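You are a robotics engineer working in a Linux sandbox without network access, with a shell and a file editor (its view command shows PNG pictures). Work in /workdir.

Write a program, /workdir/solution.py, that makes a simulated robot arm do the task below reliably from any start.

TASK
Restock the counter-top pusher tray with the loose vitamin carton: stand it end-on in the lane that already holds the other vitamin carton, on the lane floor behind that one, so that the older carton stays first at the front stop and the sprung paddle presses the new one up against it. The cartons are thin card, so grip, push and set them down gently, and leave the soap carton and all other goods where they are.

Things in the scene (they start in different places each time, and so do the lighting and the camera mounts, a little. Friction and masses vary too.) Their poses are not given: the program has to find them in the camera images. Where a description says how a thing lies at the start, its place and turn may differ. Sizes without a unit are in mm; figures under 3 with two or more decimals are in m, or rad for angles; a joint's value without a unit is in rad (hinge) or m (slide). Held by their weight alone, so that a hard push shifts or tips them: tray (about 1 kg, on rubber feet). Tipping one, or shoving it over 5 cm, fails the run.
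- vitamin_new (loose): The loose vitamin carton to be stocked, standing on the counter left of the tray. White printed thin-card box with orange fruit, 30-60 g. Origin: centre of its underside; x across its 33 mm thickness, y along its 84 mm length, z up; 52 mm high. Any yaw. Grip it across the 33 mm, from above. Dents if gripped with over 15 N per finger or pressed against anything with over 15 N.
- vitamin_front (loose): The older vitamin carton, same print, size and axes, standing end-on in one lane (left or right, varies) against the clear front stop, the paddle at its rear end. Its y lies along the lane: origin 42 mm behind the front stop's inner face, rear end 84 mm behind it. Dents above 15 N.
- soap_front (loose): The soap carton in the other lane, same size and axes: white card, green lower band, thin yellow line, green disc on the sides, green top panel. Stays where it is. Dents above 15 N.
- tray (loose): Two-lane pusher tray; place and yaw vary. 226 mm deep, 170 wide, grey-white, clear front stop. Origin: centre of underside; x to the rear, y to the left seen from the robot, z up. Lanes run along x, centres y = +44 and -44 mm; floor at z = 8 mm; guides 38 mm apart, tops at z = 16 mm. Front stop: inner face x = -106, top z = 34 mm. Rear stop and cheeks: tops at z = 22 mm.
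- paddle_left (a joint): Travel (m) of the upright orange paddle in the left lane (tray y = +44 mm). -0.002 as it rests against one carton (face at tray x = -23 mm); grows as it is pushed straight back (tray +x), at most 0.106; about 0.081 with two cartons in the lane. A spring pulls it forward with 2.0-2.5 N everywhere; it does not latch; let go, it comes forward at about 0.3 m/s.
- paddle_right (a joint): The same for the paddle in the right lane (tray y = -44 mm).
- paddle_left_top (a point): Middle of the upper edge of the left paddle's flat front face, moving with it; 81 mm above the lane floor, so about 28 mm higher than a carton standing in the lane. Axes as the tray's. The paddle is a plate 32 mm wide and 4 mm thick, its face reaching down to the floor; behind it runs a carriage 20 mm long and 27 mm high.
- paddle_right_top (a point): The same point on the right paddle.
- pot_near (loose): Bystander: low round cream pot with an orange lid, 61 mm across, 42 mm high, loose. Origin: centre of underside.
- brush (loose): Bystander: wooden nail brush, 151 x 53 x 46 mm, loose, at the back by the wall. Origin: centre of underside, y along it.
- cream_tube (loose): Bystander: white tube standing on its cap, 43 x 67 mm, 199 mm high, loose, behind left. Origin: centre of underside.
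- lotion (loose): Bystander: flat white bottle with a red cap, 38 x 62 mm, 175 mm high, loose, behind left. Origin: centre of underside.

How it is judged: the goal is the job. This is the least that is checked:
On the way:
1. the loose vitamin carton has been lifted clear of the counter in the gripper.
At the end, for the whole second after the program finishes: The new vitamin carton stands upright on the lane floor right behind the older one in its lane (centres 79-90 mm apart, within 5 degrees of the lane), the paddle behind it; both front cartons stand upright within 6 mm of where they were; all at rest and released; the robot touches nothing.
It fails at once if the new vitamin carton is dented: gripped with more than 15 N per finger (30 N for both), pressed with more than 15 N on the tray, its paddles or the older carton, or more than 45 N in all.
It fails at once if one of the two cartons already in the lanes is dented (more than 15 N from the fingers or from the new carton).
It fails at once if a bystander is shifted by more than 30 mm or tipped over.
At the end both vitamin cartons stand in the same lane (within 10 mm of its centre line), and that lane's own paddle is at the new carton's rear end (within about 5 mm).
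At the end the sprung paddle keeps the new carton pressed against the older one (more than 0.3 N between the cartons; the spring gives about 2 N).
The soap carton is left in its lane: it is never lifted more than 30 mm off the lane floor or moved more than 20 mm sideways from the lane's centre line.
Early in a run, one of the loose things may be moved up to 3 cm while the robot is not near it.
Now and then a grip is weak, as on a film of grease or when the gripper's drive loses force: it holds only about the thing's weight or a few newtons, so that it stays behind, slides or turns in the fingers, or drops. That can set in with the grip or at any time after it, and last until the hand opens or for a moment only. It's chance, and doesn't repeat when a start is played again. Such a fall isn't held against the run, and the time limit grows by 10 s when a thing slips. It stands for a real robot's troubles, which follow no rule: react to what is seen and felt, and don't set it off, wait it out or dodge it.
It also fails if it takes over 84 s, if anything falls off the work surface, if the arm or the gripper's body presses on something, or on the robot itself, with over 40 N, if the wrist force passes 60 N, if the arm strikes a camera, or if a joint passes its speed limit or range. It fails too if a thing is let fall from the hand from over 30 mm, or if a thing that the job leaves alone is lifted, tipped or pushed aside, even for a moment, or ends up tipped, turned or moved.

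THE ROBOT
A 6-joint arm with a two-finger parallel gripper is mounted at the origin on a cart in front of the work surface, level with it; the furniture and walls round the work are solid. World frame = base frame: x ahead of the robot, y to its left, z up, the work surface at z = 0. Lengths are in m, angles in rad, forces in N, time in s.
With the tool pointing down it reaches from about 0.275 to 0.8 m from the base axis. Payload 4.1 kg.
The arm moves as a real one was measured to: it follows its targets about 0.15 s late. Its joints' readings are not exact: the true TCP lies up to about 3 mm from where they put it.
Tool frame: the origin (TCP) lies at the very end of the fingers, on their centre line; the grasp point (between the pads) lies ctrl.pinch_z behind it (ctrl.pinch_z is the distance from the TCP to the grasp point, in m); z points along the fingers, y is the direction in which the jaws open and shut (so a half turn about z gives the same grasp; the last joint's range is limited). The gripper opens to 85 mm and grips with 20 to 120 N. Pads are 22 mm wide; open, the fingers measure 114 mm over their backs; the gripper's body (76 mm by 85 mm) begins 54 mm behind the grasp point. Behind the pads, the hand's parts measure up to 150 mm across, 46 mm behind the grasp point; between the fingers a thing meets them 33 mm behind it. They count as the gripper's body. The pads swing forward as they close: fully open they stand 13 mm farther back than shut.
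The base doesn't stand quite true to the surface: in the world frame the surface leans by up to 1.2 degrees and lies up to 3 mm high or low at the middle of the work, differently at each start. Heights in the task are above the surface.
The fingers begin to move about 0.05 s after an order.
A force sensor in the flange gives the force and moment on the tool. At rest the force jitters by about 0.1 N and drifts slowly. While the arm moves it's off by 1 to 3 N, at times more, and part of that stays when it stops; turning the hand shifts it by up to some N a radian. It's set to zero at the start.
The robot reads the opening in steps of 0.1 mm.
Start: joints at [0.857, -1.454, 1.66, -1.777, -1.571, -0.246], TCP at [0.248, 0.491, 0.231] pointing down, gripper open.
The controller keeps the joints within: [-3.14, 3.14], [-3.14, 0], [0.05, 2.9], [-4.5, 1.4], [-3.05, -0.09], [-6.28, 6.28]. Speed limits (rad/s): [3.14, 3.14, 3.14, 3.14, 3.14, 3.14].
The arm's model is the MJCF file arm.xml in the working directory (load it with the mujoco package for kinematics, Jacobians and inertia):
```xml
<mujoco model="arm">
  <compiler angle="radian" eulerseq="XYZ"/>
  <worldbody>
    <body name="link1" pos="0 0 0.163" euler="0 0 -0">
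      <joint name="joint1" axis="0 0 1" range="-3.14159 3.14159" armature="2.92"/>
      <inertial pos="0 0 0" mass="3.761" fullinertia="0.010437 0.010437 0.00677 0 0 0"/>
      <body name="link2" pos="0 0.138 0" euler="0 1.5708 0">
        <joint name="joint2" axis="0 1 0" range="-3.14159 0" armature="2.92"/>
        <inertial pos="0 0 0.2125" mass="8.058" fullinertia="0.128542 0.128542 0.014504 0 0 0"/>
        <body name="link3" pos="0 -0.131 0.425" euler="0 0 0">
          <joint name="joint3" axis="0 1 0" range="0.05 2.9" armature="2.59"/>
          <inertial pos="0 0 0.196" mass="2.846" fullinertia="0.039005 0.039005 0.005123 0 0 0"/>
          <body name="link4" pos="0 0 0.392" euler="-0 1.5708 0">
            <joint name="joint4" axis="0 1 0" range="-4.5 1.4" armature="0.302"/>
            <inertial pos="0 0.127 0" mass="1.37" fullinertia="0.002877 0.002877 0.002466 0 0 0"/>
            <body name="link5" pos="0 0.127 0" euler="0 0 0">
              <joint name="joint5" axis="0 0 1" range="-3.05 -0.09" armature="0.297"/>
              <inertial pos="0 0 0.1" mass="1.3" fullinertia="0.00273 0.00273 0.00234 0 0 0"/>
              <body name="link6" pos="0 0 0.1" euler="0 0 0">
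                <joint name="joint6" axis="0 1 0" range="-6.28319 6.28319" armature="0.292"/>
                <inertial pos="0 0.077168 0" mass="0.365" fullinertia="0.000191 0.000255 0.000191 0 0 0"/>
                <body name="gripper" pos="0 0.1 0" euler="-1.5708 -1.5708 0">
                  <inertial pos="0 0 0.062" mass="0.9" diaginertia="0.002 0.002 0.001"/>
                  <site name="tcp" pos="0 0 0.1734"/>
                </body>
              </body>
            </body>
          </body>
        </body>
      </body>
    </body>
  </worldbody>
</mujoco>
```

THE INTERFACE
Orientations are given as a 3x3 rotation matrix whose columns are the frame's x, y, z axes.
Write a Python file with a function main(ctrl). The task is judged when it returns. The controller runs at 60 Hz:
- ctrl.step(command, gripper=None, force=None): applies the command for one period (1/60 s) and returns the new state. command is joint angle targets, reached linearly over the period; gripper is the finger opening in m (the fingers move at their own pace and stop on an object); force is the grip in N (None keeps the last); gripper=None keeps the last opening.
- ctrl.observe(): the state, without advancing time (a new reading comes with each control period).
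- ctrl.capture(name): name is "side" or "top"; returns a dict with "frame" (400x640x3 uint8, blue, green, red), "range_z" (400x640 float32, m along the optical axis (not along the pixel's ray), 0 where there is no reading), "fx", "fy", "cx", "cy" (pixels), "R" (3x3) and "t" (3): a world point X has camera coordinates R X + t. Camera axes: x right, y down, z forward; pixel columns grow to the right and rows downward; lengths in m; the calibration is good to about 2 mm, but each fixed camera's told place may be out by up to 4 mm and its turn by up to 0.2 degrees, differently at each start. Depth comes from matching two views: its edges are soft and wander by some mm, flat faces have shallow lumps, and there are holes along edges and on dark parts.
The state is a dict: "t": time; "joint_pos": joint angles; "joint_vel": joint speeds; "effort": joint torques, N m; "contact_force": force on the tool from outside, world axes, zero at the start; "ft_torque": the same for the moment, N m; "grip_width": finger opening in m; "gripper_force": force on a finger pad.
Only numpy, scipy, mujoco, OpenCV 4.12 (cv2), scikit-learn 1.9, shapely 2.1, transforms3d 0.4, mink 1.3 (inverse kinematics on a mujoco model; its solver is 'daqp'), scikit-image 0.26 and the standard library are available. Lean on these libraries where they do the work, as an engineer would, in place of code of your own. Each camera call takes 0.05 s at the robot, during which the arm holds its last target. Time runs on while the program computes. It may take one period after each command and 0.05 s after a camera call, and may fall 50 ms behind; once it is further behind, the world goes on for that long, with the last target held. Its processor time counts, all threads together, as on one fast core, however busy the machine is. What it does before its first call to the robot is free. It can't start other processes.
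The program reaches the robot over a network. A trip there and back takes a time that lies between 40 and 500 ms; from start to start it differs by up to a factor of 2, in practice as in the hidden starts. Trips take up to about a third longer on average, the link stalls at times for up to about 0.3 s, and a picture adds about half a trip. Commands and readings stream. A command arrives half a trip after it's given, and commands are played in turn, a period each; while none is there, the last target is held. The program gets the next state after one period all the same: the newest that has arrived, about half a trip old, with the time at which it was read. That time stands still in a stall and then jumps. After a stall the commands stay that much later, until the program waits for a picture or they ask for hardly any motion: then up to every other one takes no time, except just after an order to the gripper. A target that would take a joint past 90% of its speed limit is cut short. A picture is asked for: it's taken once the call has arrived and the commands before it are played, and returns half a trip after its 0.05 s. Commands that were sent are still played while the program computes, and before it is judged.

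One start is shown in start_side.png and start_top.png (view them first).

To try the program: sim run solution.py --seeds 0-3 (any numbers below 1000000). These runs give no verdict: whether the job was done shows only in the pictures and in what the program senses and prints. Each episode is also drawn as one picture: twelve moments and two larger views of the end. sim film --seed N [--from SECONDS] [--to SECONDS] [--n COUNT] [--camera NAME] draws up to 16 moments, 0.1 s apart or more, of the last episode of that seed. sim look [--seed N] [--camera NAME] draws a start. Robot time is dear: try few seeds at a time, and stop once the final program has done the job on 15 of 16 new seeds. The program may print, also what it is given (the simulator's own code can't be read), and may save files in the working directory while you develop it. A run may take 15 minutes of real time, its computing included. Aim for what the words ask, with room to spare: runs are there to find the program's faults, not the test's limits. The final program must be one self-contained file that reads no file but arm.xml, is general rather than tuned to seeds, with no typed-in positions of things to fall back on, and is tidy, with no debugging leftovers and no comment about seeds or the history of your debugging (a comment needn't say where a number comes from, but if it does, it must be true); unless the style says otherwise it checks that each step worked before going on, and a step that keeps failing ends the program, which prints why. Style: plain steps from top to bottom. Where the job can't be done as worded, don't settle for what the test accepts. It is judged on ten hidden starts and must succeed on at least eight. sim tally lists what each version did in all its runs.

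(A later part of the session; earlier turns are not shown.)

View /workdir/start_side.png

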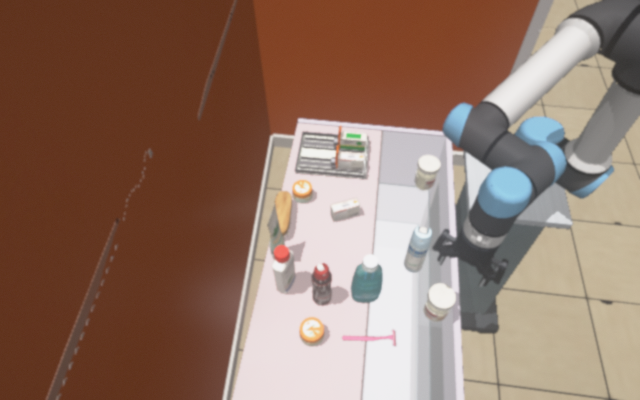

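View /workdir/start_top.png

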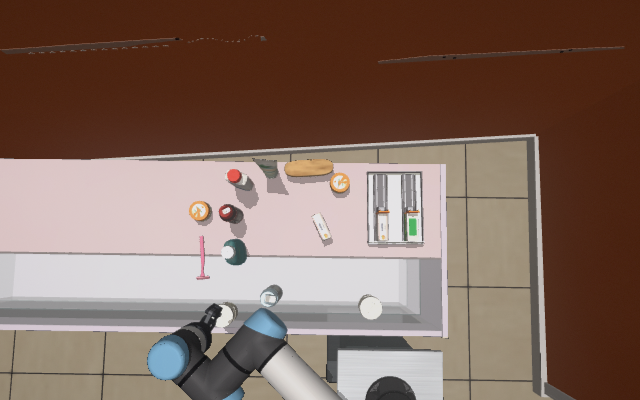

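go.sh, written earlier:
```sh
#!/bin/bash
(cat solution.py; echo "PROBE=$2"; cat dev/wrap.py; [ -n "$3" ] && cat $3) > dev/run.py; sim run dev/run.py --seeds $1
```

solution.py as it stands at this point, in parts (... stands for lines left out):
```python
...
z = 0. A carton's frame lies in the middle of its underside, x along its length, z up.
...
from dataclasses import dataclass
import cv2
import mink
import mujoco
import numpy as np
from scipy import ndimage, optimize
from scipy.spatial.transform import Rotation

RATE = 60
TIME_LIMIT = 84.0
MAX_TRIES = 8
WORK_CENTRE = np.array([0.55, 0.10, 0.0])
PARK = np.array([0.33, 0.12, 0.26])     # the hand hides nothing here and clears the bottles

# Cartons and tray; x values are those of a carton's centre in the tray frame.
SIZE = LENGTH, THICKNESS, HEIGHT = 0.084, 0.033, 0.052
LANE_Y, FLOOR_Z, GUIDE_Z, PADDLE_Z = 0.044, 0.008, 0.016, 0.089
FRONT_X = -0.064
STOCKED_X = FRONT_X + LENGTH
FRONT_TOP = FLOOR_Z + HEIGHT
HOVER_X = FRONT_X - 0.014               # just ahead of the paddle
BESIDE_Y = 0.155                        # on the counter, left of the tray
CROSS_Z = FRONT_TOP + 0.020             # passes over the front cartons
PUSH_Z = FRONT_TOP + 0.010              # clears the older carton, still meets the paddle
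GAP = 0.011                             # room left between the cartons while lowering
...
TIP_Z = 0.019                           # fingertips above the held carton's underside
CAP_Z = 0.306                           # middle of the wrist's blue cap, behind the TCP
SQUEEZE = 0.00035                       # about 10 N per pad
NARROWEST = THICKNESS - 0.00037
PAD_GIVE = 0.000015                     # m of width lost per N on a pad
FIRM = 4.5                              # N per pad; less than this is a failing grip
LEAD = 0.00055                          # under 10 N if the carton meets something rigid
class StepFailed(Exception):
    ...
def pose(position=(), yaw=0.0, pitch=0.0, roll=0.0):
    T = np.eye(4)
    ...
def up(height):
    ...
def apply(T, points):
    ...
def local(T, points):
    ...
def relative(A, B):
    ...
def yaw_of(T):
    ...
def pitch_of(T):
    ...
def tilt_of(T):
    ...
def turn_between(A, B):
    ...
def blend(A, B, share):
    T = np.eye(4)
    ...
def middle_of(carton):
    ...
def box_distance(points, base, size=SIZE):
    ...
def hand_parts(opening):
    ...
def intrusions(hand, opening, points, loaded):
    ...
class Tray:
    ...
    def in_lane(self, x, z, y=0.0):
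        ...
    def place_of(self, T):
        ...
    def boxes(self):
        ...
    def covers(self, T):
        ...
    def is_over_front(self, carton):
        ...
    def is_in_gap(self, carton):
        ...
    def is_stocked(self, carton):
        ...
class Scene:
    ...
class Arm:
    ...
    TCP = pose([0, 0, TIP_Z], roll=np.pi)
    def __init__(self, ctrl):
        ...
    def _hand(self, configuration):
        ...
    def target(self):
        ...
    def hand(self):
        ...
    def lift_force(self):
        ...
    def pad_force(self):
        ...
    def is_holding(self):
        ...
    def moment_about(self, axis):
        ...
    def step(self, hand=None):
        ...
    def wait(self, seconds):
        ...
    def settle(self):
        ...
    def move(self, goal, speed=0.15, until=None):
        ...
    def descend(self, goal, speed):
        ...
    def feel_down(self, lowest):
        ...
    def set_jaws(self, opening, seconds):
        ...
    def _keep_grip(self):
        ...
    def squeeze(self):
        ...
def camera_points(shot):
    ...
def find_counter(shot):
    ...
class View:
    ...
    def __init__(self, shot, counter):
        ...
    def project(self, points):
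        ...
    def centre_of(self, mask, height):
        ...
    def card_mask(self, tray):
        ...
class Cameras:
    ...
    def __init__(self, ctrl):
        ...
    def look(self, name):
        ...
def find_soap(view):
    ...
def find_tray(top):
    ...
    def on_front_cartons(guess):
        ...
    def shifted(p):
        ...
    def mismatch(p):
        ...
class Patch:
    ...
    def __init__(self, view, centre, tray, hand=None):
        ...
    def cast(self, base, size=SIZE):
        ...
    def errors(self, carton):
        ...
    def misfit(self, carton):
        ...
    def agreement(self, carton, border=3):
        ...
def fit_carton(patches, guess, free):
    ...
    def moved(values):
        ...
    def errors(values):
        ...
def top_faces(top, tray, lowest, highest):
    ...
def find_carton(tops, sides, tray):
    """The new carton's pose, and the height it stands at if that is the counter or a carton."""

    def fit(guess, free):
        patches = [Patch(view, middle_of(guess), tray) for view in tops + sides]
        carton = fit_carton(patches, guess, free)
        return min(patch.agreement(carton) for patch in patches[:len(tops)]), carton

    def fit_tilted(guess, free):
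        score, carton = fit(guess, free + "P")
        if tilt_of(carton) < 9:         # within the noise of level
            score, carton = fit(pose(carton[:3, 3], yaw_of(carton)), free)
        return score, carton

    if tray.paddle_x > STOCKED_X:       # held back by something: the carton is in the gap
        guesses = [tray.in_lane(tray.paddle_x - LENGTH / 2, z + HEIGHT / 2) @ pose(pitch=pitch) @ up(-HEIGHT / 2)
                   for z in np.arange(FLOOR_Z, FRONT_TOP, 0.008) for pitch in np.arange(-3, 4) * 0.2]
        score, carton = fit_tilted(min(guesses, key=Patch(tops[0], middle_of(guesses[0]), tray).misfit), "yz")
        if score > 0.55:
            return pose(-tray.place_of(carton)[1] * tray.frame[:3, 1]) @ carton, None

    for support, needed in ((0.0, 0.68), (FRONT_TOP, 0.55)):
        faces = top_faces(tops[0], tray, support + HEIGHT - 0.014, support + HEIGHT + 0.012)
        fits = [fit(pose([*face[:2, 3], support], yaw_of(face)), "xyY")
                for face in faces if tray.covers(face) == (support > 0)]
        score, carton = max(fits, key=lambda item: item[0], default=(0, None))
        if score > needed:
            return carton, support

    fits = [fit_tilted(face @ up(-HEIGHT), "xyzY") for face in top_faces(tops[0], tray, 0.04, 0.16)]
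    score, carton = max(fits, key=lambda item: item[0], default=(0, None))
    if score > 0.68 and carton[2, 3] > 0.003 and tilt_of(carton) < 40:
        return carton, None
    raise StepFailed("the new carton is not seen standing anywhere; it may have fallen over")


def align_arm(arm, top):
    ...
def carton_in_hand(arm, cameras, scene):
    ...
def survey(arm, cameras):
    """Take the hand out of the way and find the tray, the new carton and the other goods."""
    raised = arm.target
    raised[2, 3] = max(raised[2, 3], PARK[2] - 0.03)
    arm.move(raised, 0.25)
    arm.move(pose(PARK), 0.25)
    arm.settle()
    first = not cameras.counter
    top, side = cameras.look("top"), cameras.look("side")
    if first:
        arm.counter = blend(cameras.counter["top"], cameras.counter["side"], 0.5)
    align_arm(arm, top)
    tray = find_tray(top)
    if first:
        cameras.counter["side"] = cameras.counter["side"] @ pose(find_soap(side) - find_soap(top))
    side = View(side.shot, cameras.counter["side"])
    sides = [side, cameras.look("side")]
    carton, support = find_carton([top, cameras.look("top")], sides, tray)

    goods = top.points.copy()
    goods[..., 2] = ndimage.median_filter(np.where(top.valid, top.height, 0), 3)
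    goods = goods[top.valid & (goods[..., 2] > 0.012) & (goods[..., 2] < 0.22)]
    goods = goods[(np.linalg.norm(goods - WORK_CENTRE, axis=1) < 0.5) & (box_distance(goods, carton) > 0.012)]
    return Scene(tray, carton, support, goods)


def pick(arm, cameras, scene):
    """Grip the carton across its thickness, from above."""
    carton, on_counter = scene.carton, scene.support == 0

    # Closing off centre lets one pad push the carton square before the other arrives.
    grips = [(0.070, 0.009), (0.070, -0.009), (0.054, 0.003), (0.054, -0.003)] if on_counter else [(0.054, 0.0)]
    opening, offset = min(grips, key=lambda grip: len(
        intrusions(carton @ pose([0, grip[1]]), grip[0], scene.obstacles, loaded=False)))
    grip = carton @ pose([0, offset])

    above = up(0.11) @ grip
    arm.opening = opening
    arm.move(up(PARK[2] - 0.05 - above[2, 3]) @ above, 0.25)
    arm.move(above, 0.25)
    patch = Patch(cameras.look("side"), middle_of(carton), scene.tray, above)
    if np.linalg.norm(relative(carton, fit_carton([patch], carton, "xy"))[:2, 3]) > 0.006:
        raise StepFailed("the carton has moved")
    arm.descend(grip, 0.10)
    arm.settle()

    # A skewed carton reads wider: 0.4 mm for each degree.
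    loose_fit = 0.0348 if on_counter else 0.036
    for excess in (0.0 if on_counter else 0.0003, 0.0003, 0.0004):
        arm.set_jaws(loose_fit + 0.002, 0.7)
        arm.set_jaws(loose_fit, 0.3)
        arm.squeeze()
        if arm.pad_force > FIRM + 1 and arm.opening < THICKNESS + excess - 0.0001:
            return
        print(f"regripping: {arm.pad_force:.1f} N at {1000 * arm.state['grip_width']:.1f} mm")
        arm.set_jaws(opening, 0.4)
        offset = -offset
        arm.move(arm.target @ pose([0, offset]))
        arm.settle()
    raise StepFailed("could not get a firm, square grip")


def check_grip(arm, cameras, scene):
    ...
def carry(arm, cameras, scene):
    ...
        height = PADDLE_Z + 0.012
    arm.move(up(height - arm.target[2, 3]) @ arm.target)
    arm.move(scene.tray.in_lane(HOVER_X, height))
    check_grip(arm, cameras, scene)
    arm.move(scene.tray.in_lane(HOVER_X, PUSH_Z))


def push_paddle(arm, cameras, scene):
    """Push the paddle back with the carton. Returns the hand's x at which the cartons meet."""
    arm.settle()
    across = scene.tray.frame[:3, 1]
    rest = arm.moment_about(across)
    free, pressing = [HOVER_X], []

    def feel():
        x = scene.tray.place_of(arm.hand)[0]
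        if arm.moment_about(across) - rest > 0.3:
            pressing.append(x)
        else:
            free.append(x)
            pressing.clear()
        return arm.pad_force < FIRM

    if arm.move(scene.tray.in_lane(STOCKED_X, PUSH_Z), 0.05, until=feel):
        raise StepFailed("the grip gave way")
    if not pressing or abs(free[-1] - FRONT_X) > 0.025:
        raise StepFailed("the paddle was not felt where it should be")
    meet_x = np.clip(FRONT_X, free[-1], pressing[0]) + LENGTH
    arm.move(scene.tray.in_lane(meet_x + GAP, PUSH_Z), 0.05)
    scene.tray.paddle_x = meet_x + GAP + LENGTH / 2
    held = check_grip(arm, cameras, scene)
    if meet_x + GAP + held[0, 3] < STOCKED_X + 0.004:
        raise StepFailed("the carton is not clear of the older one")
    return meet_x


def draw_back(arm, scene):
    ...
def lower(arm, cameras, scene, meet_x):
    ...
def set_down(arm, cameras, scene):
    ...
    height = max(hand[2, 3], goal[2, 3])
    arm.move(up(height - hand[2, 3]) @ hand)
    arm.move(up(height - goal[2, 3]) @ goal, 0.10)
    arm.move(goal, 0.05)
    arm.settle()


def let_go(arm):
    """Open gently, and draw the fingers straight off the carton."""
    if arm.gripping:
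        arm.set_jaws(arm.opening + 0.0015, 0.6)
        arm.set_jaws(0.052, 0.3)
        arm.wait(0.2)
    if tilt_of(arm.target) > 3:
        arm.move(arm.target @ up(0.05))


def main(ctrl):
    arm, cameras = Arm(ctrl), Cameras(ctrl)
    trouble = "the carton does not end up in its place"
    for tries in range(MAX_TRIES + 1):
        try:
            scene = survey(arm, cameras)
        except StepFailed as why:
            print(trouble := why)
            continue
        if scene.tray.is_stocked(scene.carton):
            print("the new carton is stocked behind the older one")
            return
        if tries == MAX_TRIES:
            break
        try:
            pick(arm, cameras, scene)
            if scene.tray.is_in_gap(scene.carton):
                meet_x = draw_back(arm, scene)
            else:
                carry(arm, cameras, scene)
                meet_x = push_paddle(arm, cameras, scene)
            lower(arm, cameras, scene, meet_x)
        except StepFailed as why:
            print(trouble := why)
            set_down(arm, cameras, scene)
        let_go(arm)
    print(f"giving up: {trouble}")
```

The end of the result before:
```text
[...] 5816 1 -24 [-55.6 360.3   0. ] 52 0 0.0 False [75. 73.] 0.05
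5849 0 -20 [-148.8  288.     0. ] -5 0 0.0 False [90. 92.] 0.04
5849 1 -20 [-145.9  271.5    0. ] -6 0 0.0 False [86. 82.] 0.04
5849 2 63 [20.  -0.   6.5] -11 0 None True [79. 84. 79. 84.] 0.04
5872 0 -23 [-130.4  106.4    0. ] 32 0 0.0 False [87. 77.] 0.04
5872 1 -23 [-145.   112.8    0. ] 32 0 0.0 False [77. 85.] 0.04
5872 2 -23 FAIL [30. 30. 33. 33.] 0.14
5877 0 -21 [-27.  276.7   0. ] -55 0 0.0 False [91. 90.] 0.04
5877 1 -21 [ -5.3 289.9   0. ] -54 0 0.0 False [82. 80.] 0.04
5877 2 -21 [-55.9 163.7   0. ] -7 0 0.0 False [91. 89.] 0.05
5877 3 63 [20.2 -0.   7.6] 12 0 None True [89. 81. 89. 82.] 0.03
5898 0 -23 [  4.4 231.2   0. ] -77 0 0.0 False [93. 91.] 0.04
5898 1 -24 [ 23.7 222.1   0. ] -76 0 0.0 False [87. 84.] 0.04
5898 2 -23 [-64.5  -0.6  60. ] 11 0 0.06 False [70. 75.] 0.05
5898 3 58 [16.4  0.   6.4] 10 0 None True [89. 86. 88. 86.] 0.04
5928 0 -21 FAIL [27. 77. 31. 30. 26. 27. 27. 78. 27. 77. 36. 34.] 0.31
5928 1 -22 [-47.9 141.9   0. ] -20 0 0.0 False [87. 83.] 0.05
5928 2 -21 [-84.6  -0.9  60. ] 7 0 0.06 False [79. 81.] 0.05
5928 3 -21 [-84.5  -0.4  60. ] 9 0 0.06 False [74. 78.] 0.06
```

```bash
cd /workdir; python - <<'E'
s=open('solution.py').read()
def rep(a,b):
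    global s
    assert s.count(a)==1,a
    s=s.replace(a,b)
rep("((0.0, 0.68), (FRONT_TOP, 0.55))","((0.0, 0.6), (FRONT_TOP, 0.55))")
rep('''    raised = arm.target
    raised[2, 3] = max(raised[2, 3], PARK[2] - 0.03)
    arm.move(raised, 0.25)
    arm.move(pose(PARK), 0.25)
''','''    arm.move(up(max(TRAVEL_Z - arm.target[2, 3], 0)) @ arm.target, 0.25)
    arm.move(pose(PARK), 0.25)
''')
rep("up(PARK[2] - 0.05 - above[2, 3])","up(TRAVEL_Z - above[2, 3])")
rep("PARK = np.array([0.33, 0.12, 0.26])     # the hand hides nothing here and clears the bottles","TRAVEL_Z = 0.22                         # the fingers clear the tallest goods\nPARK = np.array([0.33, 0.12, 0.24])     # the arm hides nothing from the cameras here")
s=s[:s.index("def let_go(")]+'''def let_go(arm):
    """Open gently, and draw the fingers straight off the carton."""
    if arm.gripping:
        arm.set_jaws(arm.opening + 0.0015, 0.6)
        arm.set_jaws(0.052, 0.3)
        arm.wait(0.2)
        arm.move(arm.target @ up(0.05))


def main(ctrl):
    arm, cameras = Arm(ctrl), Cameras(ctrl)
    placed, trouble = False, None
    for _ in range(MAX_TRIES):
        if placed and arm.state["t"] > TIME_LIMIT - 6:
            print("the carton was felt into its place; there is no time left to look at it")
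            return
        try:
            scene = survey(arm, cameras)
        except StepFailed as why:
            print(trouble := why)
            continue
        if scene.tray.is_stocked(scene.carton):
            print("the new carton is stocked behind the older one")
            return
        if placed:
            print(trouble := "the carton does not look properly seated")
            if arm.state["t"] > TIME_LIMIT - 22:
                break

        try:
            placed = False
            pick(arm, cameras, scene)
            if scene.tray.is_in_gap(scene.carton):
                meet_x = draw_back(arm, scene)
            else:
                carry(arm, cameras, scene)
                meet_x = push_paddle(arm, cameras, scene)
            lower(arm, cameras, scene, meet_x)
            placed = True
        except StepFailed as why:
            print(trouble := why)
            set_down(arm, cameras, scene)
        let_go(arm)
    print(f"giving up: {trouble}")
'''
s=s.replace("arm.move(arm.target @ up(0.05))","arm.move(arm.target @ up(0.05), 0.25)")
open('solution.py','w').write(s)
E
cat > dev/cases.txt <<'E'
[('push_paddle','x>-20',.42,99),('push_paddle','x>10',1,.12),('lower','z<58',1,.12),('lower','z<35',1,.1),('push_paddle','x>-60',.45,.5),('carry','z>79 and y<3',2,99),('offset',-3.3,0,0),('carry','z>50',.5,.3)]
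E
rm -rf dev/lock; mkdir dev/lock; dev/go.sh 16-23 0 dev/inj.py | grep -v -e align -e drawn -e 'pick RAISED' -e 'pad max 0.0' -e peaks_
```

```text
seed 16: ran (34.88 s, 0.67 s of it while the program computed)
  peaks (forces smoothed over 0.04 s; joint_speed as a share of its limit): {'wrist_N': 10.02, 'joint_speed': 0.47}
  printed:
    CASE ('lower', 'z<35', 1, 0.1)
    [  2.0] survey RAISED
    the new carton is not seen standing anywhere; it may have fallen over
    [  4.3] survey tray [574.4  12.1   0. ] yaw -4.4 tilt 0.0 lane -0.044 pad -22 carton [584.3 261.7   0. ] yaw 54.8 tilt 0.0 inlane [ -9.1 293.7   0. ]
    [ 12.6] pick pad max 9.9 end 9.9 dF [1.1 0.8 1.5] open 32.63
    [ 14.7] carton_in_hand [2.3 0.  4. ] yaw 0.0 tilt 0.5 pad 9.8
    [ 17.2] carton_in_hand [ 2.   0.  -2.9] yaw 0.0 tilt 1.2 pad 9.8
    [ 17.8] carry [574.4  11.9   0. ] yaw -4.1 tilt 0.0pad max 9.9 end 9.8 dF [4.8 4.2 4.6]
    [ 20.8] carton_in_hand [4.4 0.  1. ] yaw -0.0 tilt 1.3 pad 9.4
    [ 20.8] push_paddle meet 19.1 pad max 9.8 end 9.4 dF [3.7 1.6 2.4]
    [ 21.9] INJECT 31.0 -1.0 35.0
    [ 28.1] lower [30.1 -0.   9.4] pad max 11.9 end 11.1 dF [ 7.7  1.3 12.1]
    [ 32.2] survey tray [574.4  12.2   0. ] yaw -4.3 tilt 0.0 lane -0.044 pad 60 carton [589.9 -33.1   5.2] yaw -4.3 tilt 0.0 inlane [18.9  0.   5.2]
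    the new carton is stocked behind the older one
    data/run_5744_24612.pkl
seed 17: ran (45.72 s, 0.42 s of it while the program computed)
  peaks (forces smoothed over 0.04 s; joint_speed as a share of its limit): {'wrist_N': 6.3, 'joint_speed': 0.37}
  printed:
    CASE ('lower', 'z<58', 1, 0.12)
    [  2.1] survey tray [584.9  -7.6   0. ] yaw -10.9 tilt 0.0 lane 0.044 pad -20 carton [500.9 346.9   0. ] yaw -3.8 tilt 0.0 inlane [-149.4  288.3    0. ]
    the carton has moved
    [  8.9] survey tray [584.8  -7.6   0. ] yaw -10.8 tilt 0.0 lane 0.044 pad -20 carton [501.2 329.4   0. ] yaw -5.6 tilt 0.0 inlane [-145.4  271.4    0. ]
    [ 19.1] pick pad max 9.1 end 9.1 dF [0.8 0.7 1.1] open 32.63
    [ 21.6] carton_in_hand [1.4 0.  4.7] yaw 0.0 tilt 5.8 pad 9.1
    [ 23.9] carton_in_hand [2.1 0.  3. ] yaw -0.0 tilt 7.0 pad 9.2
    [ 24.6] carry [584.8  -7.7   0. ] yaw -10.8 tilt 0.0pad max 9.2 end 9.2 dF [1.6 2.6 2.8]
    [ 27.8] carton_in_hand [ 0.4  0.  -0. ] yaw -0.0 tilt 2.4 pad 9.2
    [ 27.8] push_paddle meet 21.1 pad max 9.2 end 9.2 dF [3.4 1.8 1.6]
    [ 29.0] INJECT 34.0 -1.0 57.0
    [ 38.1] lower [32.1  0.   9.4] pad max 10.5 end 8.6 dF [8.5 3.1 6.7]
    [ 42.4] survey tray [580.9  -6.8   0. ] yaw -10.2 tilt 0.0 lane 0.044 pad 63 carton [608.6  32.9   6.4] yaw -10.2 tilt 0.0 inlane [20.2  0.   6.4]
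    the new carton is stocked behind the older one
    data/run_5849_24610.pkl
seed 18: stopped at 39.95 s: the program stopped with an error, or used up its computing time (39.95 s, 1.57 s of it while the program computed)
  peaks (forces smoothed over 0.04 s; joint_speed as a share of its limit): {'wrist_N': 1.88, 'joint_speed': 0.37}
  printed:
    Traceback (most recent call last):
      File "/workdir/dev/run.py", line 900, in main
        def main(ctrl): _m2(_C(ctrl))
                        ~~~^^^^^^^^^^
      File "/workdir/dev/run.py", line 872, in main
        _pk.dump(_L,open(nm,'wb')); print(nm)
        ~~~~~~~~^^^^^^^^^^^^^^^^^^
    OSError: [Errno 27] File too large
    CASE ('push_paddle', 'x>-20', 0.42, 99)
    [  2.0] survey RAISED
    the new carton is not seen standing anywhere; it may have fallen over
    [  4.8] survey tray [581.7 -42.5   0. ] yaw -11.9 tilt 0.0 lane 0.044 pad -24 carton [614.7 370.4   0. ] yaw 52.4 tilt 0.0 inlane [-52.8 366.9   0. ]
    the carton has moved
    [ 11.5] survey tray [581.6 -42.5   0. ] yaw -11.9 tilt 0.0 lane 0.044 pad -24 carton [609.  364.1   0. ] yaw 51.1 tilt 0.0 inlane [-57.1 359.5   0. ]
    the carton has moved
    [ 18.2] survey tray [581.6 -42.5   0. ] yaw -11.9 tilt 0.0 lane 0.044 pad -23 carton [616.  373.2   0. ] yaw 51.9 tilt 0.0 inlane [-51.9 369.9   0. ]
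    the carton has moved
    [ 25.0] survey tray [581.6 -42.5   0. ] yaw -11.9 tilt 0.0 lane 0.044 pad -24 carton [609.8 365.1   0. ] yaw 50.7 tilt 0.0 inlane [-56.6 360.6   0. ]
    the carton has moved
    [ 31.7] survey RAISED
    the new carton is not seen standing anywhere; it may have fallen over
    [ 33.7] survey RAISED
    the new carton is not seen standing anywhere; it may have fallen over
    [ 35.8] survey tray [581.6 -42.5   0. ] yaw -11.9 tilt 0.0 lane 0.044 pad -23 carton [615.9 372.3  -0. ] yaw 52.6 tilt 0.0 inlane [-51.7 369.   -0. ]
    the carton has moved
    giving up: the carton has moved
seed 19: ran (69.91 s, 0.57 s of it while the program computed)
  peaks (forces smoothed over 0.04 s; joint_speed as a share of its limit): {'wrist_N': 6.59, 'joint_speed': 0.43}
  printed:
    CASE ('push_paddle', 'x>10', 1, 0.12)
    [  2.1] survey tray [577.9   6.8   0. ] yaw -12.6 tilt 0.0 lane 0.044 pad -21 carton [514.4 262.    0. ] yaw 36.0 tilt 0.0 inlane [-117.5  191.2    0. ]
    the carton has moved
    [  8.8] survey tray [577.9   6.8   0. ] yaw -12.6 tilt 0.0 lane 0.044 pad -21 carton [533.  274.6   0. ] yaw 36.2 tilt 0.0 inlane [-102.2  207.5    0. ]
    [ 19.1] pick pad max 9.3 end 9.3 dF [1.2 0.8 1.5] open 32.63
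    [ 21.3] carton_in_hand [ 2.7  0.  -3.6] yaw -0.0 tilt 5.8 pad 9.2
    [ 23.7] carton_in_hand [-1.5  0.   0.1] yaw -0.0 tilt 4.2 pad 9.2
    [ 24.4] carry [577.8   6.8   0. ] yaw -12.6 tilt 0.0pad max 9.3 end 9.2 dF [2.8 2.6 4. ]
    [ 26.4] INJECT 10.0 0.0 70.0
    [ 26.8] push_paddle RAISED
    the grip gave way
    [ 27.3] carton_in_hand [-38.4   0.  -12.3] yaw -0.0 tilt 3.2 pad 5.8
    [ 29.0] set_down pad max 5.9 end 5.8 dF [3.  1.1 1.6]
    [ 32.9] survey tray [577.9   6.8   0. ] yaw -12.6 tilt 0.0 lane 0.044 pad -21 carton [518.1  66.8  60. ] yaw -10.0 tilt 0.0 inlane [-71.5   1.4  60. ]
    [ 43.8] pick pad max 8.7 end 8.7 dF [0.9 0.8 1.2] open 32.87
    [ 44.8] carton_in_hand [ 2.9  0.  -0.6] yaw 0.0 tilt 5.1 pad 8.6
    [ 45.5] carry [577.9   6.8   0. ] yaw -12.6 tilt 0.0pad max 8.7 end 8.6 dF [1.1 0.7 2.8]
    [ 48.3] carton_in_hand [ 5.7  0.  -2.2] yaw 0.0 tilt 1.6 pad 10.3
    [ 48.3] push_paddle meet 20.0 pad max 10.4 end 10.3 dF [4.9 1.9 1.6]
    [ 62.1] lower [21.5  0.   8. ] pad max 11.2 end 10.6 dF [2.  0.9 8.3]
    [ 66.3] survey tray [577.8   6.9   0. ] yaw -12.6 tilt 0.0 lane 0.044 pad 60 carton [602.4  46.5   9. ] yaw -12.6 tilt 0.0 inlane [15.3 -0.   9. ]
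    the new carton is stocked behind the older one
    data/run_5779_24630.pkl
seed 20: stopped at 84.00 s: out of time (84.0 s, 0.58 s of it while the program computed)
  peaks (forces smoothed over 0.04 s; joint_speed as a share of its limit): {'wrist_N': 2.98, 'joint_speed': 0.69}
  printed:
    CASE ('push_paddle', 'x>-60', 0.45, 0.5)
    [  2.0] survey tray [583.5 -49.7   0. ] yaw -6.5 tilt 0.0 lane -0.044 pad -23 carton [472.8 232.7   0. ] yaw -73.9 tilt 0.0 inlane [-141.9  312.1    0. ]
    the carton has moved
    [  8.8] survey tray [583.6 -49.7   0. ] yaw -6.5 tilt 0.0 lane -0.044 pad -23 carton [471.4 209.7  -0. ] yaw -76.7 tilt 0.0 inlane [-140.6  289.1   -0. ]
    [ 18.3] pick pad max 9.4 end 9.4 dF [0.9 0.7 1.6] open 32.63
    [ 20.7] carton_in_hand [-3.   0.   0.9] yaw 0.0 tilt 7.6 pad 9.3
    [ 23.3] carton_in_hand [ 3.  0. -5.] yaw 0.0 tilt 4.1 pad 9.3
    [ 23.3] carton_in_hand [3.6 0.  2.2] yaw 0.0 tilt 5.1 pad 9.3
    [ 24.3] carry [583.7 -49.6   0. ] yaw -6.5 tilt 0.0pad max 9.4 end 9.3 dF [3.3 9.7 4.7]
    [ 25.3] INJECT -59.0 0.0 70.0
    [ 25.6] push_paddle RAISED
    the grip gave way
    [ 26.2] carton_in_hand [-33.1   0.  -19.3] yaw 0.0 tilt 9.3 pad 7.2
    [ 27.7] set_down pad max 7.2 end 7.2 dF [4.2 2.  2.6]
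    [ 31.5] survey tray [583.6 -49.7   0. ] yaw -6.5 tilt 0.0 lane -0.044 pad -23 carton [508.9 -86.5  60. ] yaw -2.2 tilt 0.0 inlane [-70.1  -1.   60. ]
    regripping: 8.6 N at 34.2 mm
    regripping: 8.5 N at 34.1 mm
    regripping: 8.2 N at 34.1 mm
    could not get a firm, square grip
    [ 54.1] survey tray [583.6 -49.7   0. ] yaw -6.5 tilt 0.0 lane -0.044 pad -23 carton [509.7 -86.3  60. ] yaw -7.6 tilt 0.0 inlane [-69.3  -0.7  60. ]
    [ 63.9] pick pad max 9.9 end 9.9 dF [0.6 0.9 1.5] open 32.77
    [ 64.8] carton_in_hand [ 2.4  0.  -8. ] yaw -0.0 tilt 3.6 pad 9.8
    [ 64.8] carton_in_hand [ 0.6  0.  -1. ] yaw -0.0 tilt 0.1 pad 9.8
    [ 65.7] carry [583.6 -49.7   0. ] yaw -6.5 tilt 0.0pad max 9.9 end 9.8 dF [1.8 1.3 2.9]
    [ 67.1] push_paddle RAISED
    the grip gave way
    [ 67.6] carton_in_hand [-1.5  0.   1. ] yaw -0.0 tilt 0.6 pad 8.7
    [ 69.5] set_down pad max 8.8 end 8.8 dF [4.  1.8 1.6]
    [ 73.4] survey tray [583.7 -49.7   0. ] yaw -6.4 tilt 0.0 lane -0.044 pad -23 carton [512.3 -86.3  60. ] yaw -4.7 tilt 0.0 inlane [-66.9  -0.3  60. ]
    [ 83.1] pick pad max 8.5 end 8.5 dF [0.8 0.7 1.8] open 33.00
    data/run_5835_24674.pkl
seed 21: stopped at 84.00 s: out of time (84.0 s, 0.81 s of it while the program computed)
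  peaks (forces smoothed over 0.04 s; joint_speed as a share of its limit): {'wrist_N': 1.5, 'joint_speed': 0.37}
  printed:
    CASE ('carry', 'z>79 and y<3', 2, 99)
    [  2.0] survey tray [571.1  16.1   0. ] yaw -11.9 tilt 0.0 lane 0.044 pad -21 carton [521.5 250.5   0. ] yaw 10.0 tilt 0.0 inlane [-96.9 175.1   0. ]
    the carton has moved
    [  7.7] survey tray [571.1  16.2   0. ] yaw -11.9 tilt 0.0 lane 0.044 pad -21 carton [535.9 224.3   0. ] yaw 8.9 tilt 0.0 inlane [-77.4 152.4   0. ]
    [ 15.7] pick pad max 9.3 end 9.3 dF [1.2 0.9 1.9] open 32.63
    [ 17.3] carton_in_hand [-0.  0. -0.] yaw -0.0 tilt 0.0 pad 9.3
    [ 18.7] INJECT -78.0 2.0 80.0
    [ 19.3] carry RAISED
    the grip has fallen to 0.0 N
    [ 22.9] survey tray [571.1  16.1   0. ] yaw -11.9 tilt 0.0 lane 0.044 pad -21 carton [502.9  77.5  60. ] yaw -6.1 tilt 0.0 inlane [-79.4   2.   60. ]
    regripping: 8.5 N at 34.6 mm
    regripping: 8.8 N at 34.6 mm
    regripping: 8.6 N at 34.6 mm
    could not get a firm, square grip
    [ 40.7] survey tray [571.1  16.    0. ] yaw -11.8 tilt 0.0 lane 0.044 pad -21 carton [504.3  78.6  60. ] yaw -7.2 tilt 0.0 inlane [-78.1   3.7  60. ]
    regripping: 9.2 N at 33.9 mm
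    regripping: 9.1 N at 33.9 mm
    regripping: 8.9 N at 33.9 mm
    could not get a firm, square grip
    [ 59.9] survey tray [571.   15.9   0. ] yaw -11.7 tilt 0.0 lane 0.044 pad -20 carton [504.3  79.9  60. ] yaw -5.5 tilt 0.0 inlane [-78.3   5.2  60. ]
    regripping: 8.4 N at 34.3 mm
    regripping: 8.2 N at 34.3 mm
    regripping: 8.7 N at 34.3 mm
    could not get a firm, square grip
    [ 78.5] survey tray [571.   15.8   0. ] yaw -11.7 tilt 0.0 lane 0.044 pad -20 carton [504.4  80.8  60. ] yaw -5.6 tilt 0.0 inlane [-78.4   6.1  60. ]
    data/run_5711_24684.pkl
seed 22: ran (44.71 s, 0.53 s of it while the program computed)
  peaks (forces smoothed over 0.04 s; joint_speed as a share of its limit): {'wrist_N': 6.77, 'joint_speed': 0.37}
  printed:
    CASE ('offset', -3.3, 0, 0)
    [  2.0] survey tray [571.1 -12.4   0. ] yaw 4.3 tilt 0.0 lane 0.044 pad -22 carton [535.9 303.9   0. ] yaw 6.0 tilt 0.0 inlane [-11.4 274.    0. ]
    the carton has moved
    [  8.3] survey tray [571.2 -12.3   0. ] yaw 4.3 tilt 0.0 lane 0.044 pad -22 carton [553.5 292.3   0. ] yaw 6.6 tilt 0.0 inlane [  5.3 261.1   0. ]
    [ 16.4] pick pad max 9.4 end 9.4 dF [1.  0.9 1.4] open 32.63
    [ 18.6] carton_in_hand [-1.8  0.   1.1] yaw 0.0 tilt 2.1 pad 9.4
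    [ 20.6] carton_in_hand [-3.4  0.  -0.9] yaw 0.0 tilt 3.0 pad 9.4
    [ 21.1] carry [571.2 -12.5   0. ] yaw 4.4 tilt 0.0pad max 9.5 end 9.4 dF [2.3 1.9 3.8]
    [ 24.1] carton_in_hand [-3.1  0.   2.8] yaw -0.0 tilt 1.2 pad 9.5
    [ 24.1] push_paddle meet 20.1 pad max 9.5 end 9.5 dF [4.5 1.7 1.3]
    the carton met a guide at 15.4 mm; trying beside it
    [ 37.9] lower [21.6  3.   7.7] pad max 10.3 end 9.5 dF [1.9 2.1 6. ]
    [ 42.0] survey tray [571.2 -12.4   0. ] yaw 4.2 tilt 0.0 lane 0.044 pad 60 carton [585.3  32.8   6.2] yaw 4.2 tilt 0.0 inlane [17.4 -0.   6.2]
    the new carton is stocked behind the older one
    data/run_5711_24666.pkl
seed 23: ran (54.6 s, 0.82 s of it while the program computed)
  peaks (forces smoothed over 0.04 s; joint_speed as a share of its limit): {'wrist_N': 7.36, 'joint_speed': 0.37}
  printed:
    CASE ('carry', 'z>50', 0.5, 0.3)
    [  2.0] survey RAISED
    the new carton is not seen standing anywhere; it may have fallen over
    [  4.3] survey tray [575.2 -55.4   0. ] yaw -11.4 tilt 0.0 lane -0.044 pad -23 carton [522.8 280.6   0. ] yaw 34.8 tilt 0.0 inlane [-118.   362.9    0. ]
    [ 12.7] pick pad max 9.6 end 9.6 dF [1.2 0.9 1.3] open 32.63
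    [ 14.9] carton_in_hand [ 0.3  0.  -0.4] yaw -0.0 tilt 0.4 pad 9.6
    [ 15.5] INJECT -77.0 199.0 53.0
    [ 17.5] carry RAISED
    the grip has fallen to 0.0 N
    [ 21.2] survey tray [575.2 -55.    0. ] yaw -11.7 tilt 0.0 lane -0.044 pad -22 carton [542.5 112.4   0. ] yaw -9.9 tilt 0.0 inlane [-66.  201.3   0. ]
    [ 29.2] pick pad max 9.6 end 9.6 dF [1.1 1.  0.7] open 32.63
    [ 30.6] carton_in_hand [-2.1  0.  -1.5] yaw 0.0 tilt 5.4 pad 9.5
    [ 33.1] carton_in_hand [-1.2  0.  -1.9] yaw 0.0 tilt 6.2 pad 9.5
    [ 33.6] carry [575.1 -55.5   0. ] yaw -11.3 tilt 0.0pad max 9.6 end 9.5 dF [1.5 2.5 2.8]
    [ 36.7] carton_in_hand [-4.1  0.  -1.8] yaw -0.0 tilt 5.7 pad 9.6
    [ 36.7] push_paddle meet 22.7 pad max 9.6 end 9.6 dF [4.1 2.2 1.8]
    [ 47.8] lower [24.2 -0.   7.2] pad max 10.5 end 9.6 dF [2.1 1.5 7.4]
    [ 52.0] survey tray [575.  -55.1   0. ] yaw -11.3 tilt 0.0 lane -0.044 pad 61 carton [ 581.8 -101.3    4.1] yaw -11.3 tilt 0.0 inlane [15.7  0.   4.1]
    the new carton is stocked behind the older one
    data/run_5750_24680.pkl
8 run
```

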